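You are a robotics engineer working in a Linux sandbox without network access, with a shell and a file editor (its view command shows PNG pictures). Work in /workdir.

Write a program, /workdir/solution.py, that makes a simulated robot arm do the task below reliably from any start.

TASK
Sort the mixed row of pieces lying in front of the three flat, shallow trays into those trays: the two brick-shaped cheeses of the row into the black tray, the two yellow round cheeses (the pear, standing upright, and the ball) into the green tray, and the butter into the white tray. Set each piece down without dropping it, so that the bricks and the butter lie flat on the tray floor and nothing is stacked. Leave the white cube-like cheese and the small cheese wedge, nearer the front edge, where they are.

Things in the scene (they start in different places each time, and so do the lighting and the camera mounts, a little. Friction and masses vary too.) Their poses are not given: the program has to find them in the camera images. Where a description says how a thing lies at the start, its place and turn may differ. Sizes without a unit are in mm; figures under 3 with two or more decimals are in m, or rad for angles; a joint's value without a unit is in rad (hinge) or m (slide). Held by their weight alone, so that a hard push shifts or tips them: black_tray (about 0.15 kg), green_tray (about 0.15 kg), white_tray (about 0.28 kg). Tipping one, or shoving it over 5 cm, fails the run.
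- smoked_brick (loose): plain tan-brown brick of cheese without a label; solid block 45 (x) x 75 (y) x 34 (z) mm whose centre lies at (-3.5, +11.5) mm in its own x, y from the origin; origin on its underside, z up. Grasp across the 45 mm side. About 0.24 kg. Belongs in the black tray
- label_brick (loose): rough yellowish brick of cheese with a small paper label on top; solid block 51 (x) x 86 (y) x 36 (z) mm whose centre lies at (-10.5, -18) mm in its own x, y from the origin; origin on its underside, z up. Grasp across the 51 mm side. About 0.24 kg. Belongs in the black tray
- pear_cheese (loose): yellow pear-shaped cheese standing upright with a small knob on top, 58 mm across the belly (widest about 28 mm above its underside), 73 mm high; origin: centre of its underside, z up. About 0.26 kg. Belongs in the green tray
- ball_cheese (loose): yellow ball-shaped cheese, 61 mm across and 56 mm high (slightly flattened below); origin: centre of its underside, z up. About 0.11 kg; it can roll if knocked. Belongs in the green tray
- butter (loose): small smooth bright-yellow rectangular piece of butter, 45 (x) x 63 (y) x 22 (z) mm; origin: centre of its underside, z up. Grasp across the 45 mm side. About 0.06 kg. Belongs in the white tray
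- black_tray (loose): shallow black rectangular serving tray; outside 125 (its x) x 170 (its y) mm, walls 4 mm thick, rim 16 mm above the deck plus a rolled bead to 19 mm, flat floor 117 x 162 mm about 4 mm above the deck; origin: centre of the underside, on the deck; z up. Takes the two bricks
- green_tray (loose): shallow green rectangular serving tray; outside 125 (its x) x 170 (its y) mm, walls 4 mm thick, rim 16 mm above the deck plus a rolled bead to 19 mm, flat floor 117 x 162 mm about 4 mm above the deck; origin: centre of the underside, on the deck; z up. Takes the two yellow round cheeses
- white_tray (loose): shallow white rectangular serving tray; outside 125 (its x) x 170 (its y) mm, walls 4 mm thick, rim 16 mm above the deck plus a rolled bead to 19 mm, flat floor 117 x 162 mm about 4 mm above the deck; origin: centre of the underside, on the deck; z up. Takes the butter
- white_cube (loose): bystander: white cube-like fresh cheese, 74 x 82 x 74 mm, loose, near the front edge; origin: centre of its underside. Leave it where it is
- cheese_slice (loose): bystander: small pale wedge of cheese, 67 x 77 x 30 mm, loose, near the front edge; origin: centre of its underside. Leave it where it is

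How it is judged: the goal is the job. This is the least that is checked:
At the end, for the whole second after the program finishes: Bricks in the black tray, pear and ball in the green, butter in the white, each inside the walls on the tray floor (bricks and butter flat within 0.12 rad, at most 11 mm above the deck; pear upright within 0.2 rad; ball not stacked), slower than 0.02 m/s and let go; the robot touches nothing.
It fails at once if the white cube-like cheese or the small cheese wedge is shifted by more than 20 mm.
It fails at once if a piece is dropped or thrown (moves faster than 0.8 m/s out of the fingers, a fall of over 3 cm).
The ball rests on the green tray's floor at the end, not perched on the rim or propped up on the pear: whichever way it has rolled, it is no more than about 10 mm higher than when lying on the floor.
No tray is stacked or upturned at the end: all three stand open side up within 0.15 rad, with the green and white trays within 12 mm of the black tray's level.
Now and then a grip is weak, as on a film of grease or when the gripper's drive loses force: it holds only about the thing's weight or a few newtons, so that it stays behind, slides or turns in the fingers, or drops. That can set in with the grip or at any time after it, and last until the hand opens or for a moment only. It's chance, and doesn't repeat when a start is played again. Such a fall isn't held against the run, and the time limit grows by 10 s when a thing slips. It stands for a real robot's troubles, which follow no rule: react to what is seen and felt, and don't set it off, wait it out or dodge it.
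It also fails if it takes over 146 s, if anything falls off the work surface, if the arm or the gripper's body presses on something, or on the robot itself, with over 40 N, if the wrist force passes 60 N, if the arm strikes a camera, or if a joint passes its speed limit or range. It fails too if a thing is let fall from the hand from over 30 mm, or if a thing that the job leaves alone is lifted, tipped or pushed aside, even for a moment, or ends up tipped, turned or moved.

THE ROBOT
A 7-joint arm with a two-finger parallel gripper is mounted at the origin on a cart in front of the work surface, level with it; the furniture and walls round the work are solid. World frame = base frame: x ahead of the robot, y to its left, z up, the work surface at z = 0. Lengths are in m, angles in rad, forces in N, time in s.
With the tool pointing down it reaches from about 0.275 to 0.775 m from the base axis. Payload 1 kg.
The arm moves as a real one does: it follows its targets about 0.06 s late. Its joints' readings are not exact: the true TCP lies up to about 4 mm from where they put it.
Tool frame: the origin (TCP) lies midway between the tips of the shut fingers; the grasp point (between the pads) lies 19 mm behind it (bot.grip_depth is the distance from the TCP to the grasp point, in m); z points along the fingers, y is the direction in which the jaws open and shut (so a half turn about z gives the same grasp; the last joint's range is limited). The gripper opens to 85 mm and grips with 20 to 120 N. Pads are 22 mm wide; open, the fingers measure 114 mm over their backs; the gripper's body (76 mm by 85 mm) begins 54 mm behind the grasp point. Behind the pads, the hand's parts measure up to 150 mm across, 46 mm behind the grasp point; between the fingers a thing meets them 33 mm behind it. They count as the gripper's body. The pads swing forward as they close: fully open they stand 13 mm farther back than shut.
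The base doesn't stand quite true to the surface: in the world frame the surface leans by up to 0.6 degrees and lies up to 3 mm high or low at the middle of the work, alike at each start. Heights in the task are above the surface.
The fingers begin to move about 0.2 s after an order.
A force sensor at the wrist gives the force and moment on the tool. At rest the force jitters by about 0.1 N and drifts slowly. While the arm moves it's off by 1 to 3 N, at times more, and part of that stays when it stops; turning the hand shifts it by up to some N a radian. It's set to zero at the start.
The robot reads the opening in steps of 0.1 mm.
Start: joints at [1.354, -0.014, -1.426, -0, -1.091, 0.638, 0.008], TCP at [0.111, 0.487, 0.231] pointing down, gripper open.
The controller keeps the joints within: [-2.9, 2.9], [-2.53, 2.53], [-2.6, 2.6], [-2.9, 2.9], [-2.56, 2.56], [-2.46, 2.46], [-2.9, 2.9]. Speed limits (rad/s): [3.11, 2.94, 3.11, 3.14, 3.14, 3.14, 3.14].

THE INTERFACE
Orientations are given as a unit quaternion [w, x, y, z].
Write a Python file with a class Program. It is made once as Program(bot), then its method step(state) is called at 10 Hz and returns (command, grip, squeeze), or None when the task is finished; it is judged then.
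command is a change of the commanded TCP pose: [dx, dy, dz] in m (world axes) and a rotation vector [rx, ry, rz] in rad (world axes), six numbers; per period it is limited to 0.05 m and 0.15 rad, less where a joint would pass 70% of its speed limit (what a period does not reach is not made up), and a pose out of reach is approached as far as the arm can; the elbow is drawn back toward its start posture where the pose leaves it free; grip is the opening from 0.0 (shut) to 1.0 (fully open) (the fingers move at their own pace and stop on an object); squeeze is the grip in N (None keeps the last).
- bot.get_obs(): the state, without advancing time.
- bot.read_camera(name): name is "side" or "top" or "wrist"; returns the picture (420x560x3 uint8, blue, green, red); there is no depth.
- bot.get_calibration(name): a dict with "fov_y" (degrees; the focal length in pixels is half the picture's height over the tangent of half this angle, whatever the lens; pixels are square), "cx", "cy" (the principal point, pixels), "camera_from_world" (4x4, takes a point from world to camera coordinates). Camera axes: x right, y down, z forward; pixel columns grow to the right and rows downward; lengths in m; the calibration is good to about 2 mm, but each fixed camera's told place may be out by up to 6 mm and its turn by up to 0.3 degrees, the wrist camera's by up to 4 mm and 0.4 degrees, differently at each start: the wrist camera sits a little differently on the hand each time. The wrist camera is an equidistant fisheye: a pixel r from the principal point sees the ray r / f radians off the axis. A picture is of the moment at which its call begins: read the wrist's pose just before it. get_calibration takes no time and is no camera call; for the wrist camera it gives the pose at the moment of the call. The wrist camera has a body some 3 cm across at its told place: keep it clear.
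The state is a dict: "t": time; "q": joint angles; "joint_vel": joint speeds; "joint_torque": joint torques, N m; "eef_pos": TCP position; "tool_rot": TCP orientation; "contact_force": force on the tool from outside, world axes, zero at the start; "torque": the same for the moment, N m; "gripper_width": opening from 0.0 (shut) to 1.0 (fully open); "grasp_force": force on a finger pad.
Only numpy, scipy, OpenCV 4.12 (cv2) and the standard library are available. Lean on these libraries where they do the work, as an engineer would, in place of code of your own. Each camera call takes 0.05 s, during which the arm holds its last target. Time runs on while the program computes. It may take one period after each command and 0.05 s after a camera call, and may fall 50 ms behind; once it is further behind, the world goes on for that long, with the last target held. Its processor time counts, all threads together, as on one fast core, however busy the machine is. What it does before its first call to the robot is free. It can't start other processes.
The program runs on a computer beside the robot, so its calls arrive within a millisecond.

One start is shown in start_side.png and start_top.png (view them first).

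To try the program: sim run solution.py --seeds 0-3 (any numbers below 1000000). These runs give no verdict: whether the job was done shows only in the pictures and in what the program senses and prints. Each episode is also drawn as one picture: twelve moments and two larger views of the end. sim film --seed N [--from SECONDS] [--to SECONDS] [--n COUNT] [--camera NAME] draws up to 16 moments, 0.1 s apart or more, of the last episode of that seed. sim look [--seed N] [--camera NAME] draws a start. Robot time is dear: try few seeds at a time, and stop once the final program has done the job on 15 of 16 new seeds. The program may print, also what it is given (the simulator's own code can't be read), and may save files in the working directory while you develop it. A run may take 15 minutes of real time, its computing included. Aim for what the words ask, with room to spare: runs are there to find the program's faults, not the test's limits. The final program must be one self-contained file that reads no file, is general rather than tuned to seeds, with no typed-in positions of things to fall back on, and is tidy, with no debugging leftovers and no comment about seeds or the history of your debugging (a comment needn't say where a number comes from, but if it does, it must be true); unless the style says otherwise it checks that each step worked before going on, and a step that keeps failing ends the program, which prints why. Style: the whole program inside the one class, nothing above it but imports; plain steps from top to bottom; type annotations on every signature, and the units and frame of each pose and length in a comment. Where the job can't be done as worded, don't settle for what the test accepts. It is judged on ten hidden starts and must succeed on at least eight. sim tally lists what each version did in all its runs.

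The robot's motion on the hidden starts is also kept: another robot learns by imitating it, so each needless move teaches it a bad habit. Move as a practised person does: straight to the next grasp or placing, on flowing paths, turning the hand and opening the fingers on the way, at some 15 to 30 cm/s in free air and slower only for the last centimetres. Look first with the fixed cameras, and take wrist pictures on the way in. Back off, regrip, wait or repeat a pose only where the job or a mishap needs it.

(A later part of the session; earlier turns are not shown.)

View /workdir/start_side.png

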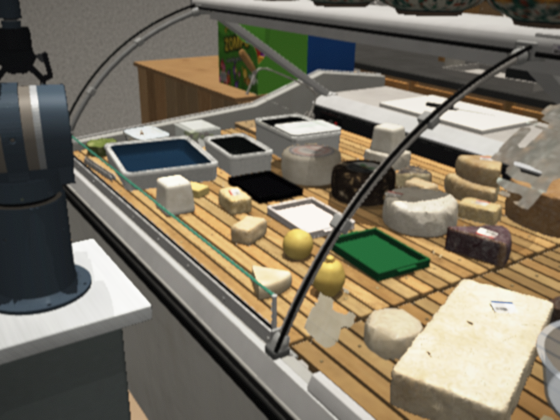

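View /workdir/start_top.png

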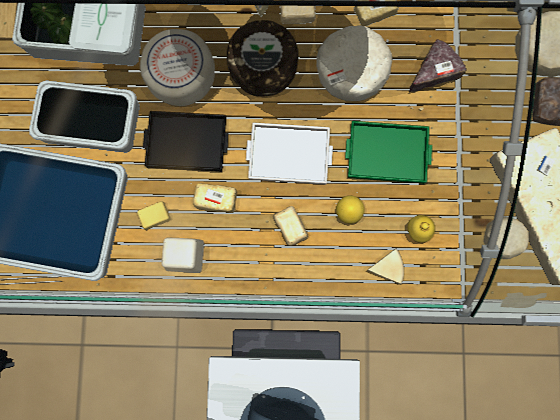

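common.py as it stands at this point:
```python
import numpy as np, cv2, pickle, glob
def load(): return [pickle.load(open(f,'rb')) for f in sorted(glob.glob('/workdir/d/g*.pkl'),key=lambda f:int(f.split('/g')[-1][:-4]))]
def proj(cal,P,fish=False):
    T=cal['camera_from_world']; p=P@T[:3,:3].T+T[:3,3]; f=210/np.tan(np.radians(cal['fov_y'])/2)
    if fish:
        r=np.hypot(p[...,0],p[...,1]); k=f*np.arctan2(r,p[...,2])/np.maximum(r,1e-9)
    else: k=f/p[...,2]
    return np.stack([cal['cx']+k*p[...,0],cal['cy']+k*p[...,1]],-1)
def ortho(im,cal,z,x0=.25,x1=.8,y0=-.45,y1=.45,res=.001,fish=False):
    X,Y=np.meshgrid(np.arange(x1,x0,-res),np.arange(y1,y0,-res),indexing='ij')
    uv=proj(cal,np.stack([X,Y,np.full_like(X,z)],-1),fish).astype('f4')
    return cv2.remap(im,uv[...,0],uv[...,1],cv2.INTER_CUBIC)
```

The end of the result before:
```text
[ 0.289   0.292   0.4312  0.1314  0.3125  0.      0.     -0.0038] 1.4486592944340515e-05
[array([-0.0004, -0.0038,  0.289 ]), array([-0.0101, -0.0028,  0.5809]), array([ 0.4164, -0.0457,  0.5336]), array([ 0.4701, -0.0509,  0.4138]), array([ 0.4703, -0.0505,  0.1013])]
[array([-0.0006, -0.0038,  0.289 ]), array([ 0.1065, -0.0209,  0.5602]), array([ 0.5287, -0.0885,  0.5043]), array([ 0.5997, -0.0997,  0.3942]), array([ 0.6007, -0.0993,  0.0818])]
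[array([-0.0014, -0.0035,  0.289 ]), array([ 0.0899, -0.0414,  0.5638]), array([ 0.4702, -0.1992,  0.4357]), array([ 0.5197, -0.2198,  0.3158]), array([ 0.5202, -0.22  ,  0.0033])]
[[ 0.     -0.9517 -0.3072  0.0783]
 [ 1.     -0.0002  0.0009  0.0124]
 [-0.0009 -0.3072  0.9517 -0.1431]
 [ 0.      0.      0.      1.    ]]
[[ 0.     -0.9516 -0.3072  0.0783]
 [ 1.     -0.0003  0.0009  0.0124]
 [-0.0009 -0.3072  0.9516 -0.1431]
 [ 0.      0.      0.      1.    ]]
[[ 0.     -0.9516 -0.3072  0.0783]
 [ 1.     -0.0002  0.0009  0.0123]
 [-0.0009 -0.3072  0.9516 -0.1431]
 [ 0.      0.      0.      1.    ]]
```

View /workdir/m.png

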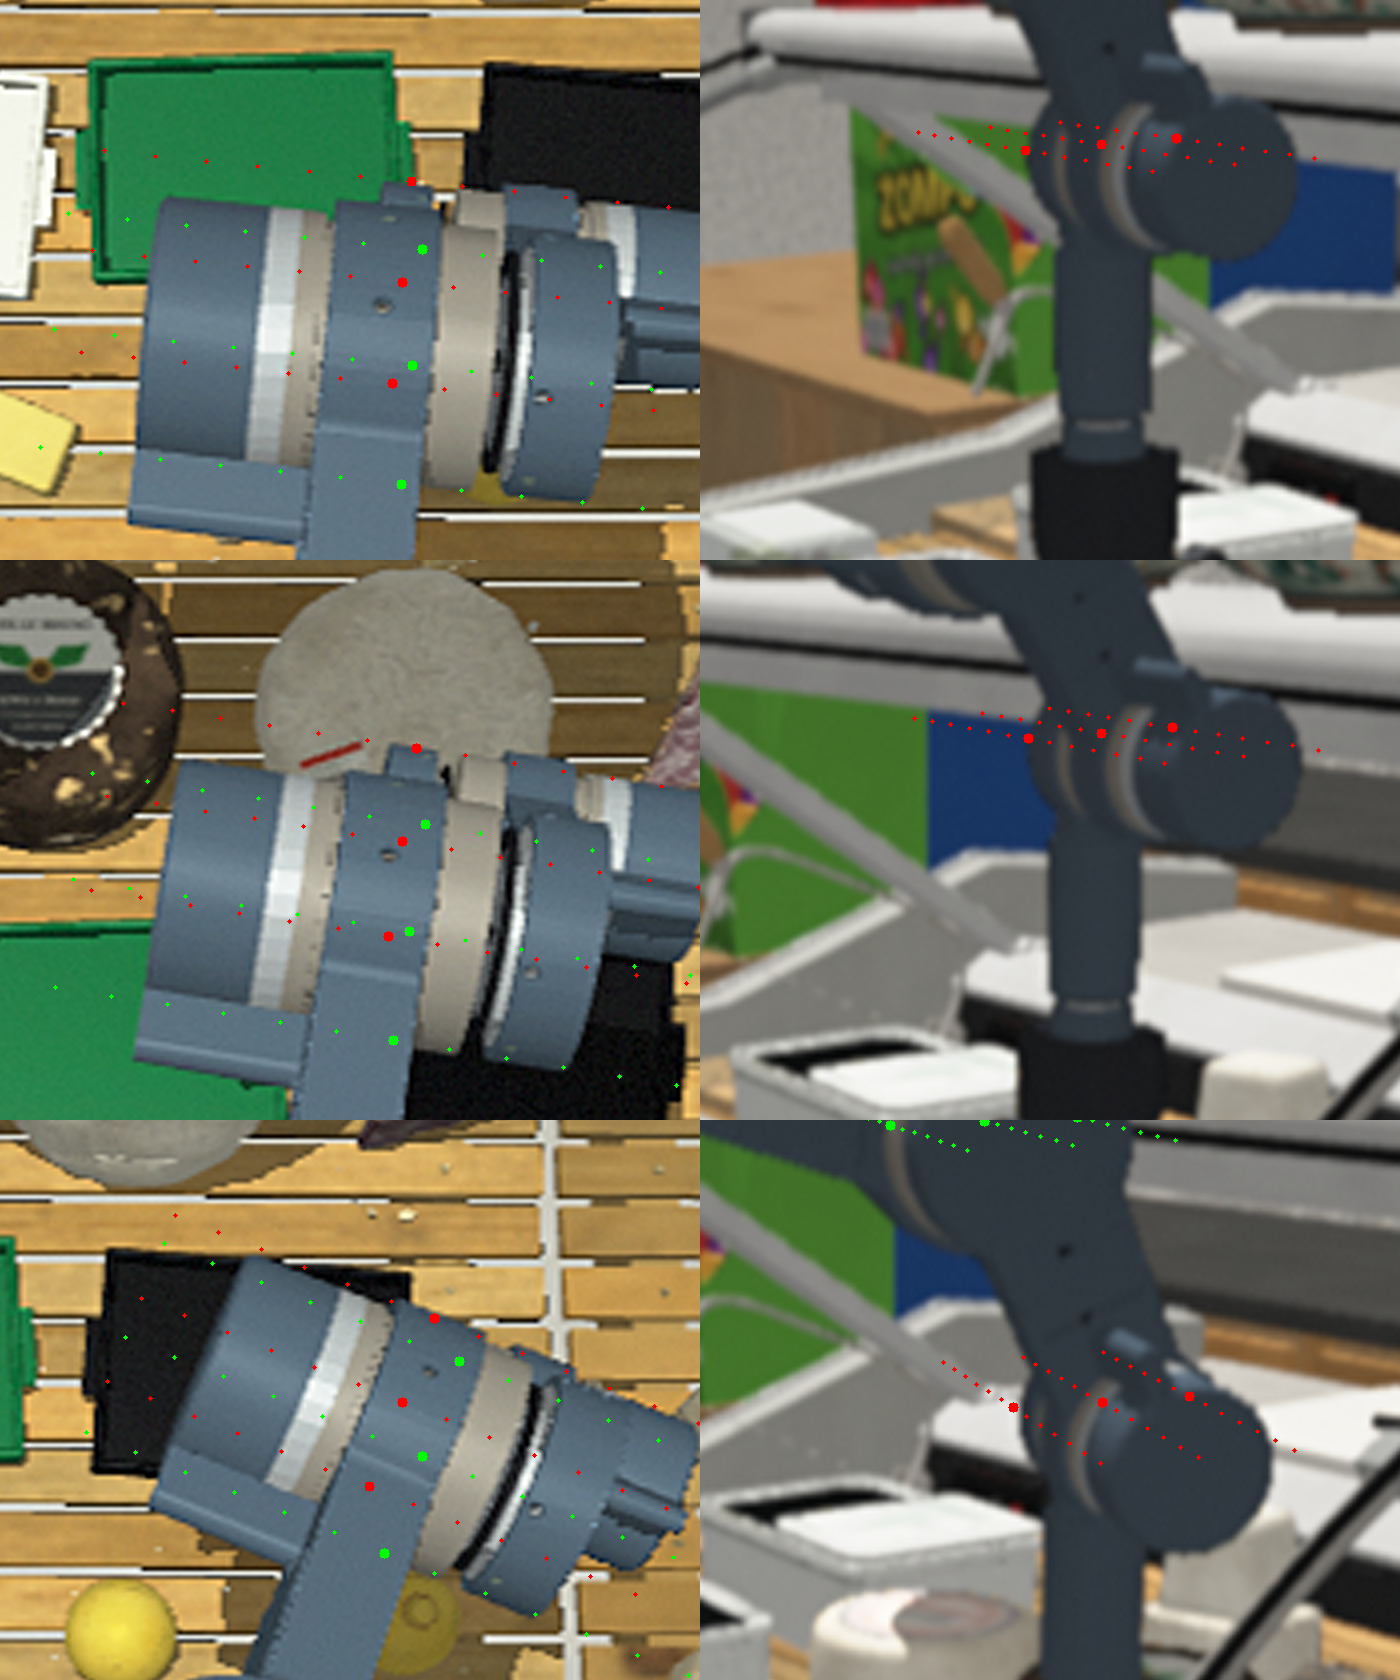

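```bash
cd /workdir; cat > t1.py <<'E'
from common import *
np.set_printoptions(precision=4,suppress=True,linewidth=200)
log,P=pickle.load(open('d/probe.pkl','rb')); D=load()
rows=[]
for k in (0,1,2,4):
    o=cv2.GaussianBlur(P[k]['wrist'].astype('f4')+4,(0,0),1)
    a=np.log(o[...,1]/o[...,2]); b=np.log(o[...,0]/o[...,1])
    g=lambda x:cv2.cvtColor(np.clip(x,0,255).astype('u1'),8)
    im=P[k]['wrist'].copy(); im[im[...,2]>=250]//=np.array([1,1,2],'u1')
    rows.append(np.hstack([im,g(128+(a+.26)*500),g(128+(b+.65)*200)]))
cv2.imwrite('m0.png',np.vstack(rows))
print(P[2]['wrist'][100:130:10,150:330:20])
cv2.imwrite('m1.png',cv2.resize(np.vstack([np.hstack([d['wrist'][250:350,100:410] for d in D[i:i+2]]) for i in range(0,10,2)]),None,fx=2.5,fy=2.5,interpolation=cv2.INTER_CUBIC))
# furniture overlay
d=D[1]; ims={c:cv2.resize(d[c],None,fx=2.5,fy=2.5,interpolation=cv2.INTER_CUBIC) for c in('top','side')}
def line(p,q,col):
    for c in ims:
        u=(proj(d[c+'_cal'],np.array([p,q]))*2.5+.75).astype(int); cv2.line(ims[c],tuple(u[0]),tuple(u[1]),col,1)
for z,col in((.06,(0,0,255)),(.08,(0,255,0))):
    line([.31,.37,z],[.56,.345,z],col); line([.6,.335,z],[.72,.325,z],col); line([.705,.3,z],[.705,-.3,z],col); line([.275,.5,z],[.275,-.38,z],col)
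for x,z,col in((.73,.40,(0,0,255)),(.73,.44,(0,255,0))): line([x,.5,z],[x,-.4,z],col)
cv2.imwrite('m.png',np.vstack(list(ims.values())))
E
python3 t1.py
```

View /workdir/m0.png

View /workdir/m1.png

View /workdir/m.png

```text
[[[142 227 247]
  [132 220 248]
  [136 227 250]
  [121 238 248]
  [142 250 254]
  [138 250 254]
  [111 231 245]
  [144 230 250]
  [114 200 236]]

 [[151 232 249]
  [135 228 250]
  [131 224 249]
  [127 244 252]
  [141 251 254]
  [144 251 254]
  [134 245 252]
  [131 219 246]
  [111 194 233]]

 [[148 229 247]
  [137 229 251]
  [129 220 248]
  [118 243 251]
  [141 252 254]
  [150 252 255]
  [133 246 253]
  [108 191 233]
  [110 190 231]]]
```

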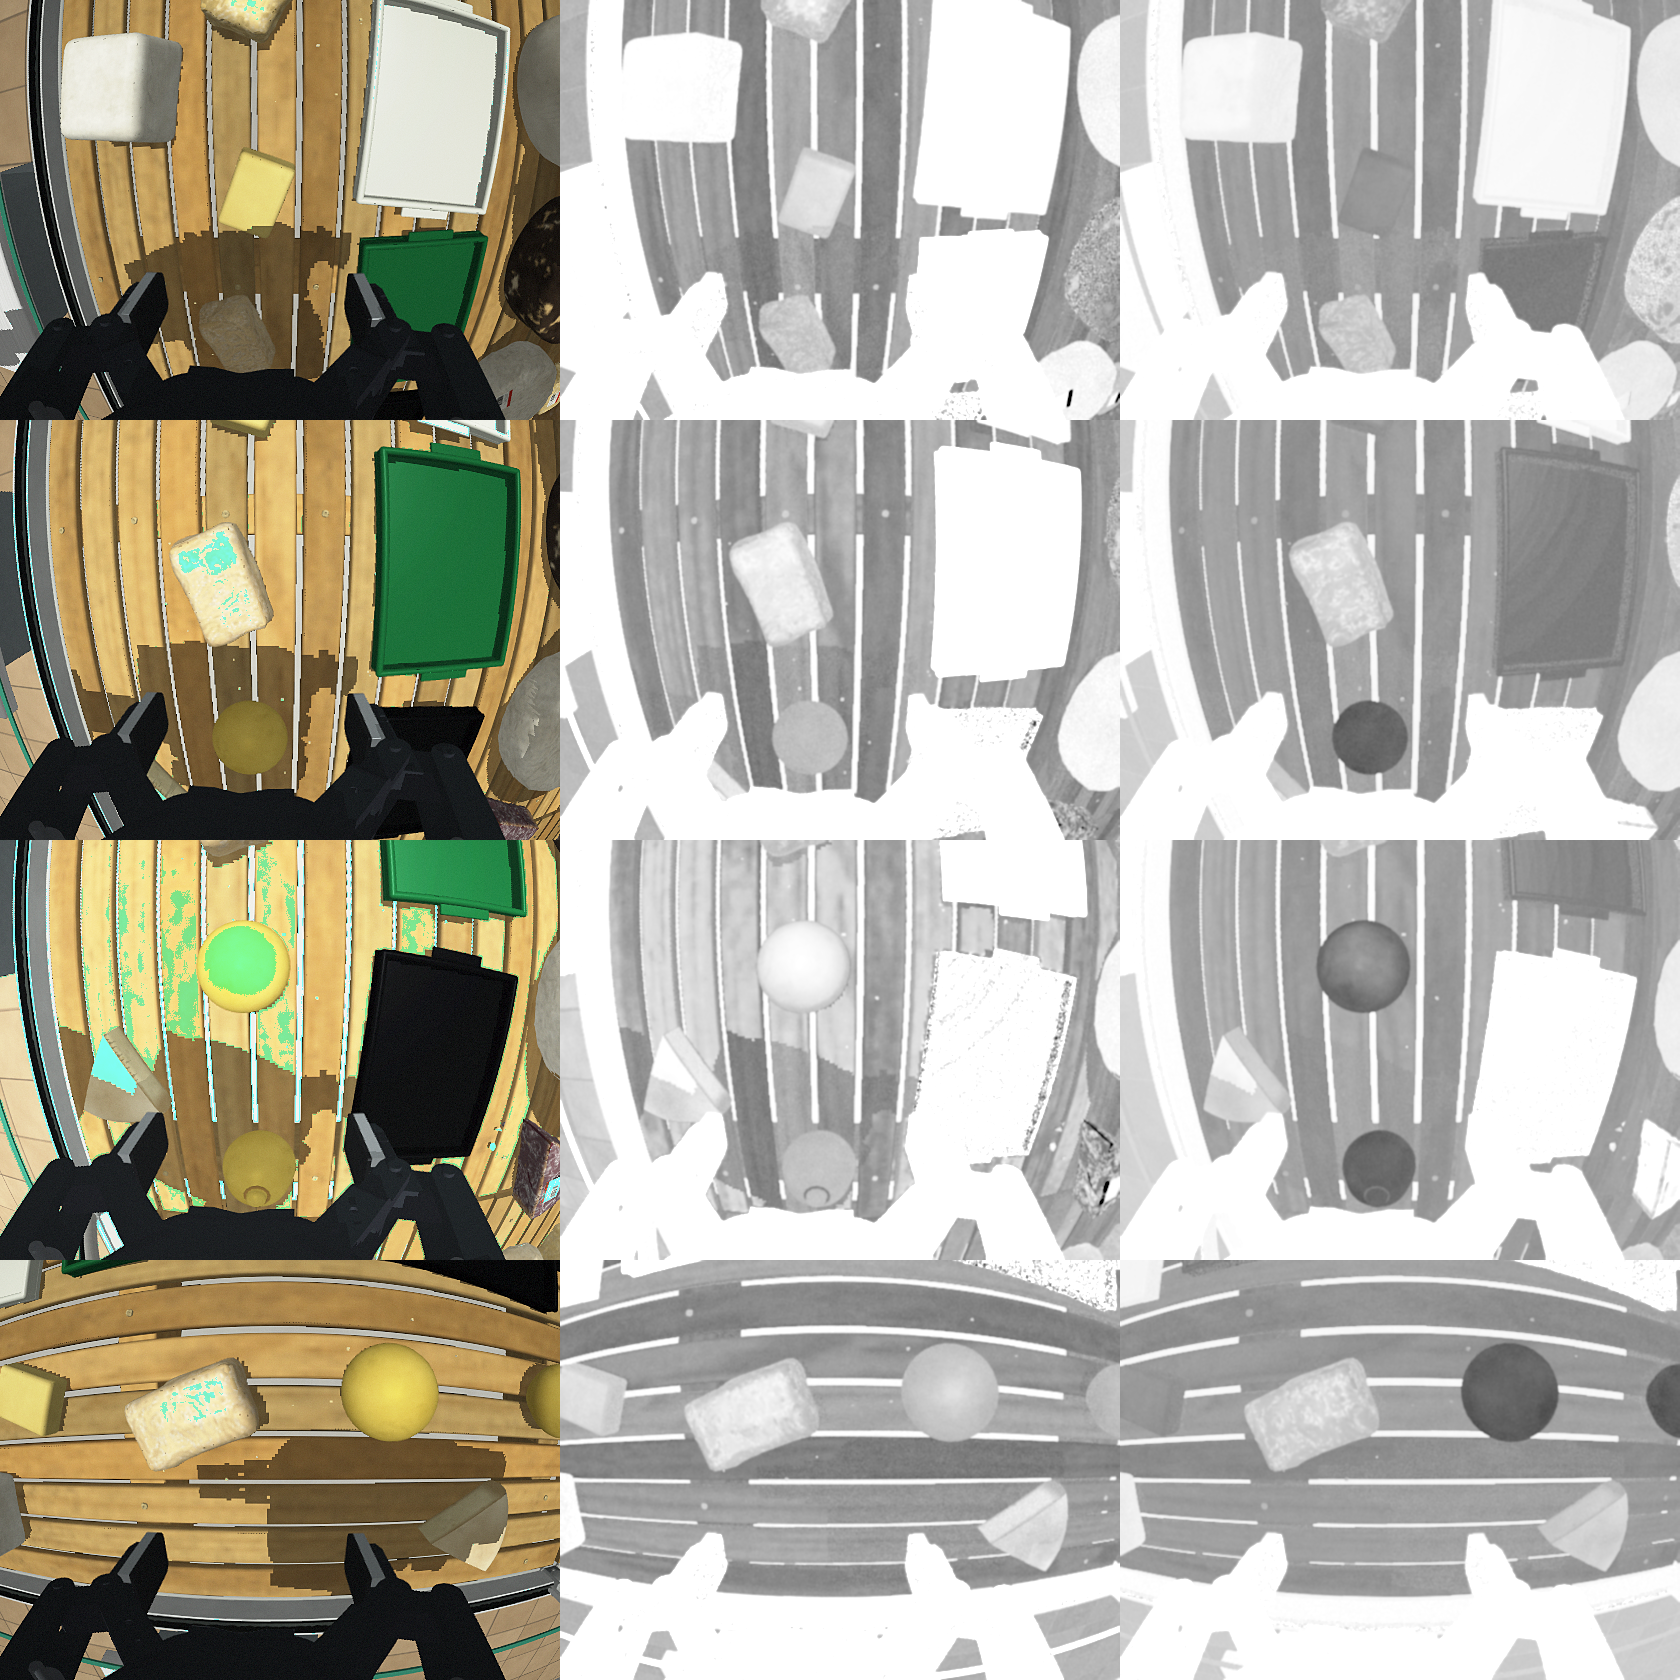

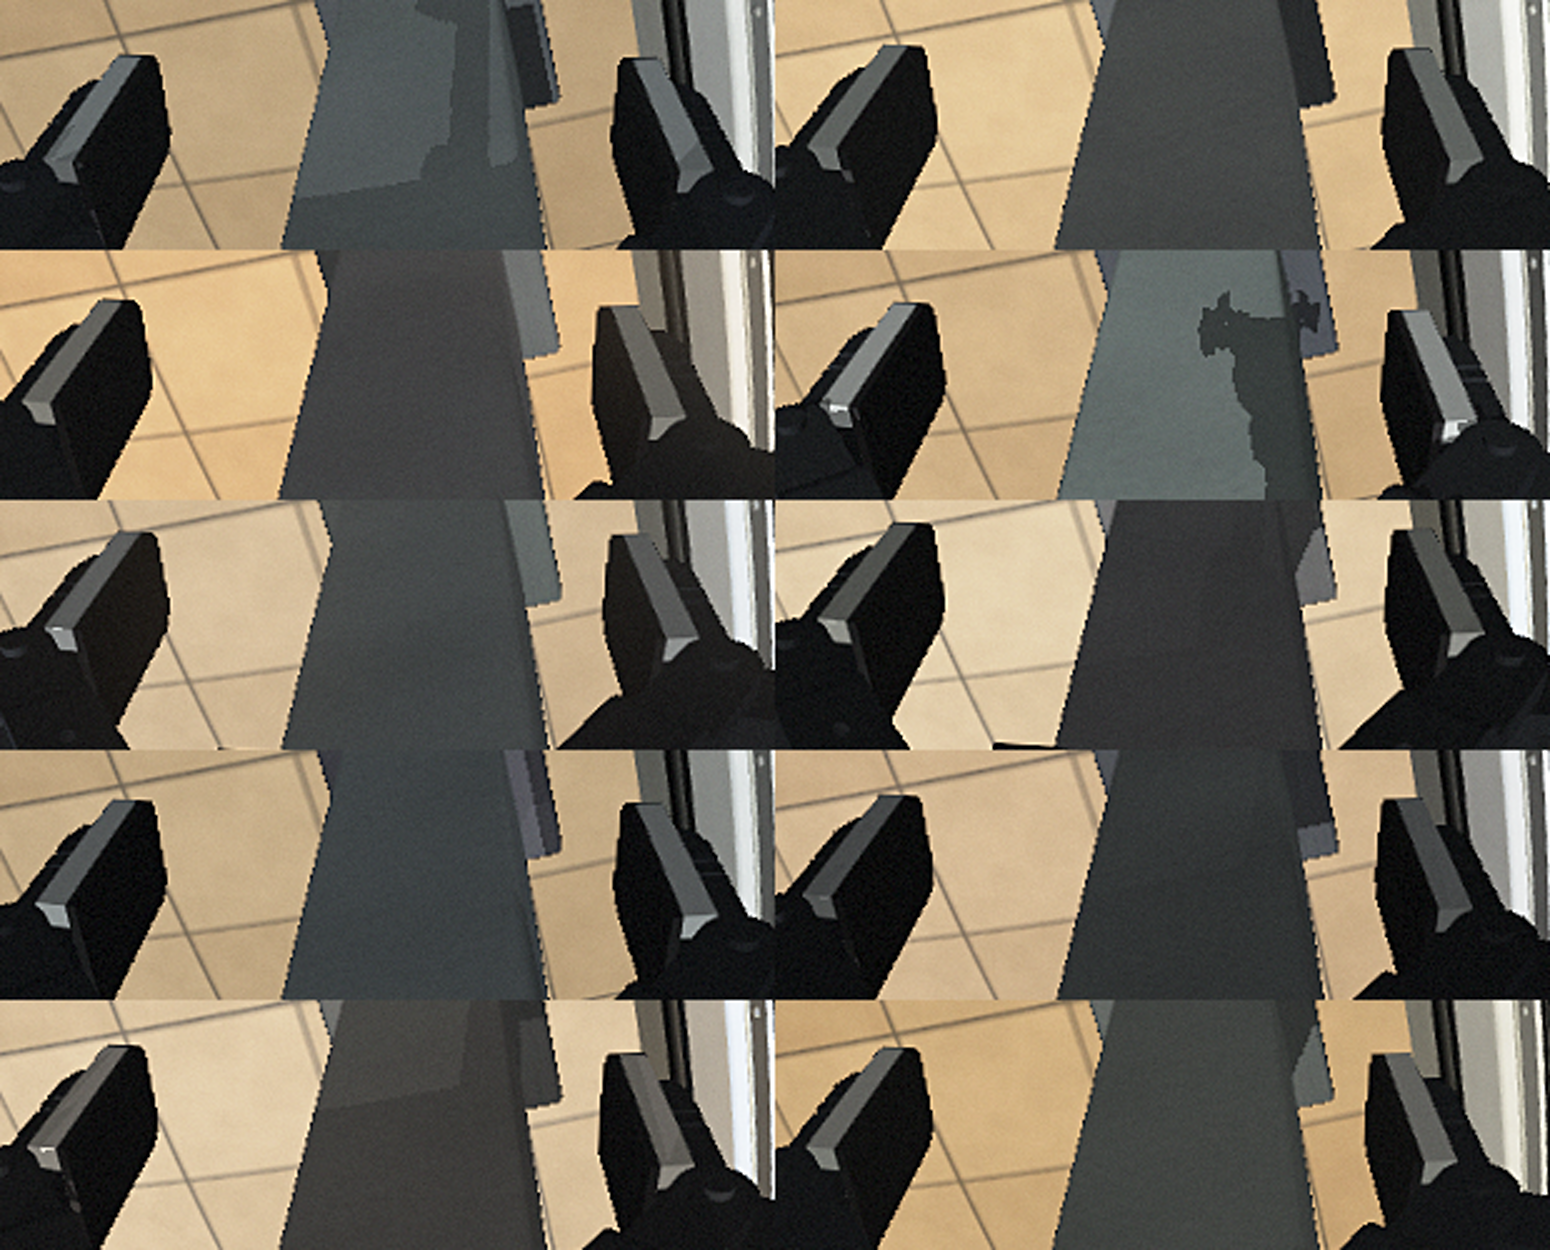

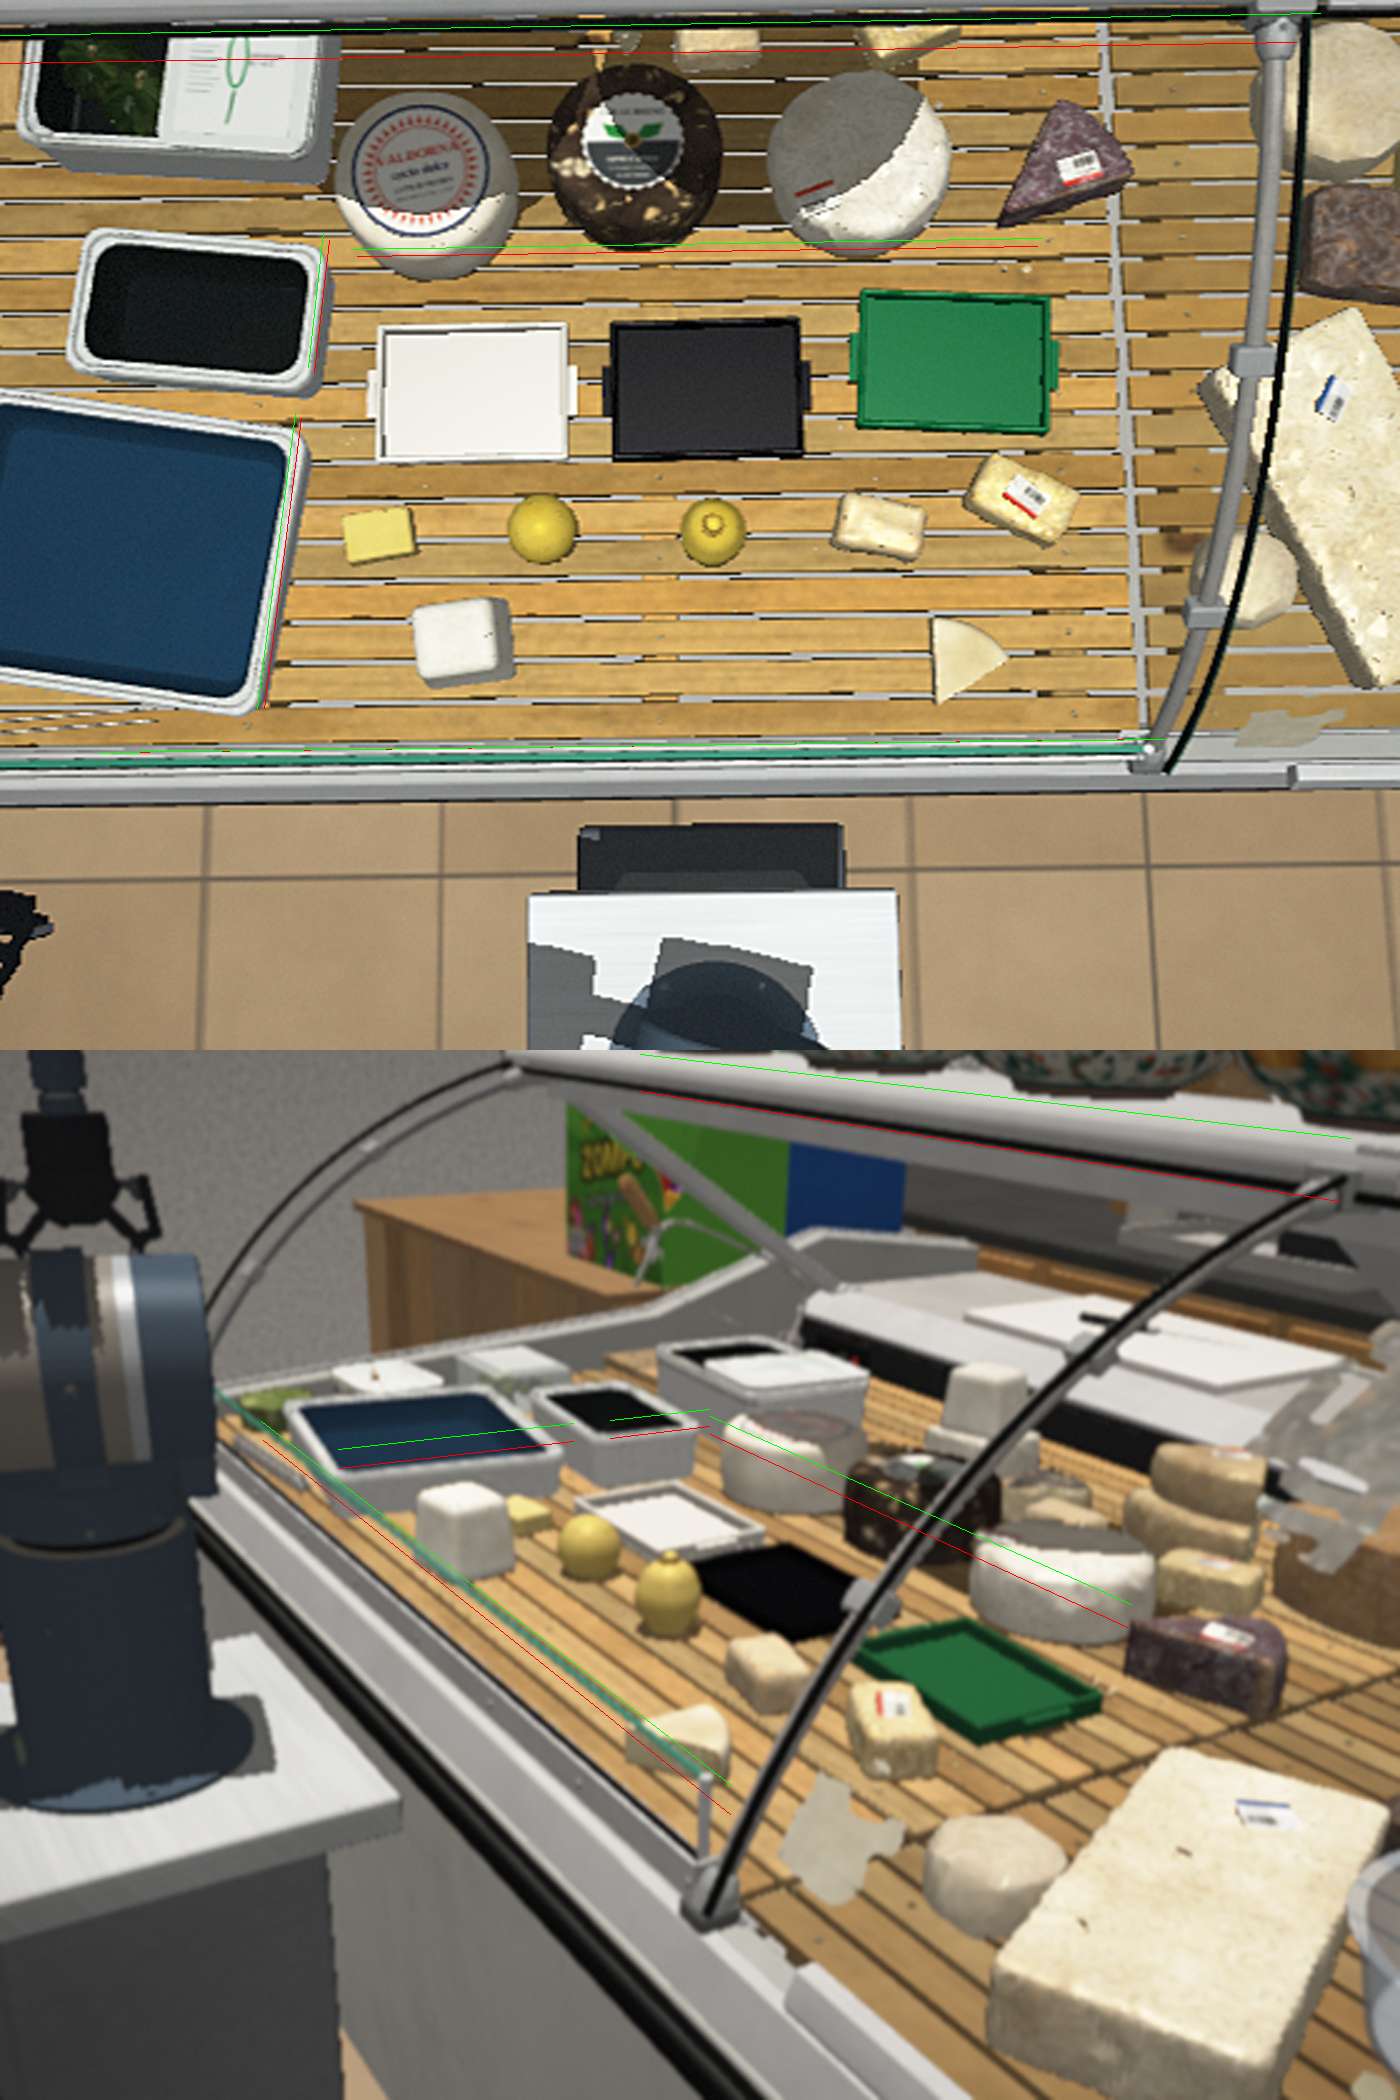

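```bash
cd /workdir; cat > t2.py <<'E'
from common import *
log,P=pickle.load(open('d/probe.pkl','rb')); D=load()
out=[]
for im in [D[8]['top'][170:290,130:440],D[4]['top'][170:290,130:440],D[11]['top'][170:290,130:440],P[2]['wrist'][:250,60:350],P[8]['wrist'][:300,440:],D[2]['wrist'][:250,:300]]:
    p=cv2.medianBlur(im,3).reshape(-1,3); c=np.zeros((256,256,3),'f4')
    np.add.at(c[...,2],(255-p[:,2],p[:,1]),1); np.add.at(c[...,0],(255-p[:,0],p[:,1]),1); c[...,1]=c[...,0]
    out.append(cv2.resize(np.clip(np.log1p(c)*70,0,255).astype('u1'),None,fx=2,fy=2,interpolation=0))
cv2.imwrite('m.png',np.vstack([np.hstack(out[:3]),np.hstack(out[3:])]))
E
python3 t2.py
```

View /workdir/m.png

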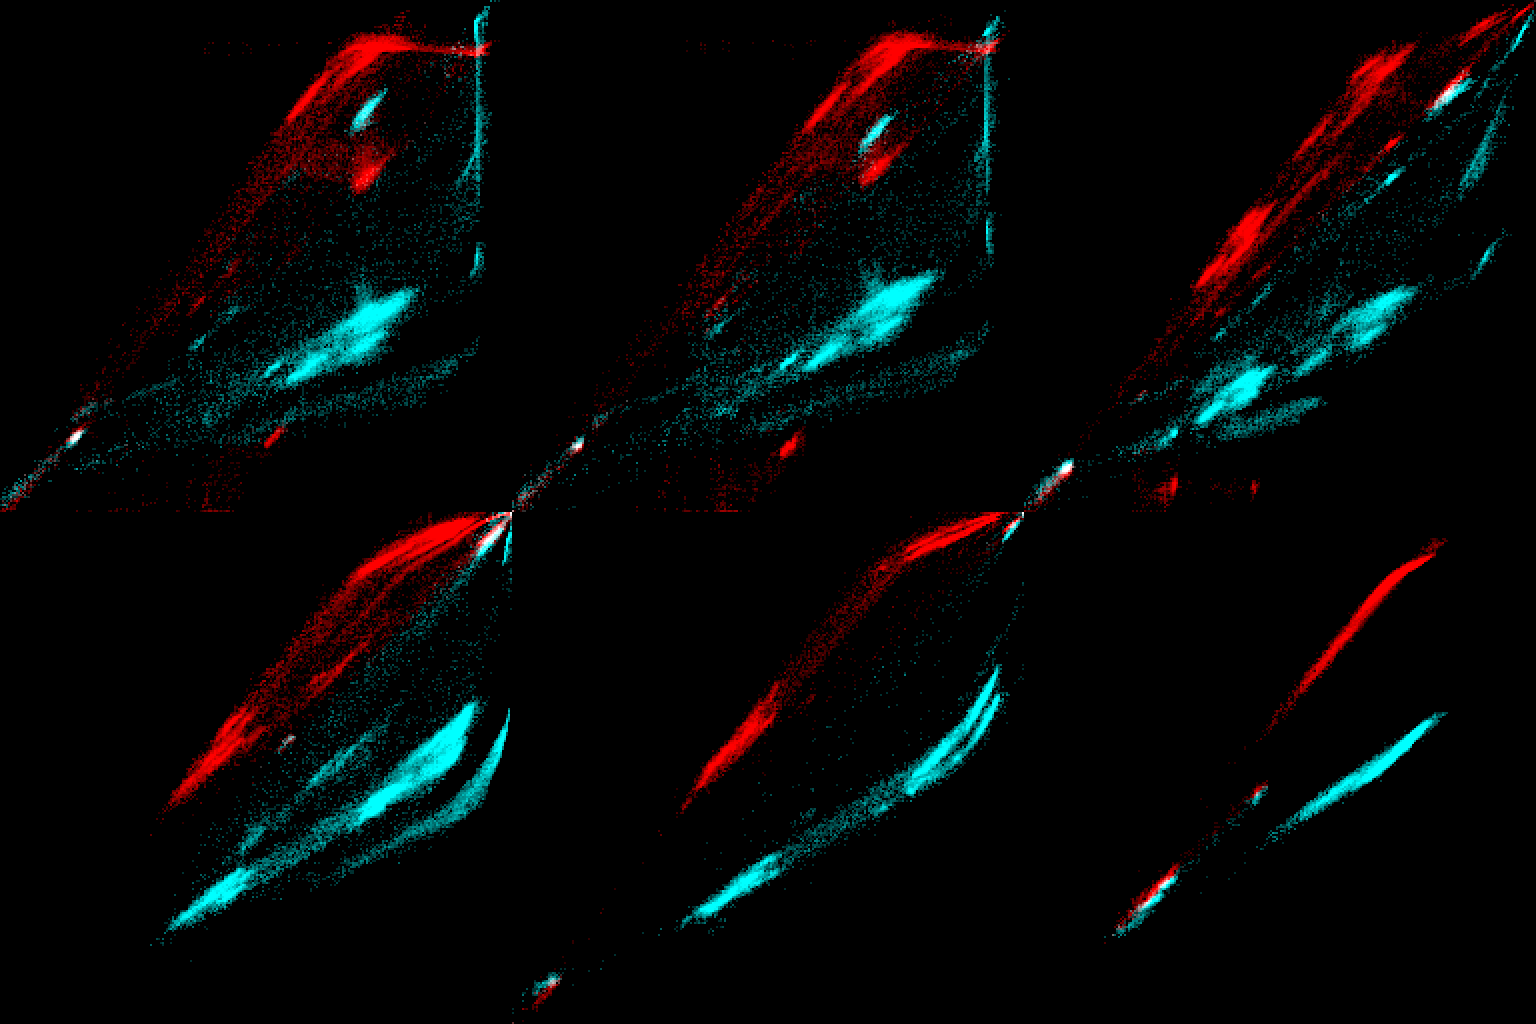

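```bash
cd /workdir; cat >> common.py <<'E'
def tops():
    D=load(); T=[(d['top'],d['top_cal']) for d in D]
    ref=D[0]['top']; orb=cv2.SIFT_create(); kr,dr=orb.detectAndCompute(ref,None)
    import os
    if os.path.exists('d/tops.pkl'): return pickle.load(open('d/tops.pkl','rb'))
    for i in range(6,54):
        im=cv2.imread(f'pics/look_{i}.png'); k,d=orb.detectAndCompute(im,None)
        m=[a for a,b in cv2.BFMatcher().knnMatch(d,dr,k=2) if a.distance<.8*b.distance]
        H,_=cv2.estimateAffinePartial2D(np.float32([k[a.queryIdx].pt for a in m]),np.float32([kr[a.trainIdx].pt for a in m]),ransacReprojThreshold=2)
        cal=dict(D[0]['top_cal']); s=np.hypot(*H[0,:2]); th=np.arctan2(H[1,0],H[0,0]); Hi=cv2.invertAffineTransform(H)
        cal['cx'],cal['cy']=Hi@[cal['cx'],cal['cy'],1]; cal['fov_y']=np.degrees(2*np.arctan(np.tan(np.radians(cal['fov_y'])/2)*s))
        Z=np.eye(4); Z[:2,:2]=[[np.cos(th),np.sin(th)],[-np.sin(th),np.cos(th)]]; cal['camera_from_world']=Z@cal['camera_from_world']
        T.append((im,cal))
    pickle.dump(T,open('d/tops.pkl','wb')); return T
E
cat > t3.py <<'E'
from common import *
T=tops(); out=[]
for im,cal in T:
    o=ortho(im,cal,.025,.30,.72,-.40,.38,.002); o=cv2.medianBlur(o,5).astype('f4')+3
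    a=np.log(o[...,1]/o[...,2]); b=np.log(o[...,0]/o[...,1]); a-=np.median(a[100:]); b-=np.median(b[100:])
    out.append(np.clip(np.dstack([128+b*220,100+a*600,128-b*220]),0,255).astype('u1'))
cv2.imwrite('m0.png',np.vstack([np.hstack(out[i:i+4]) for i in range(0,32,4)]))
cv2.imwrite('m1.png',np.vstack([np.hstack(out[i:i+4]) for i in range(32,64,4)]))
E
python3 t3.py
```

View /workdir/m0.png

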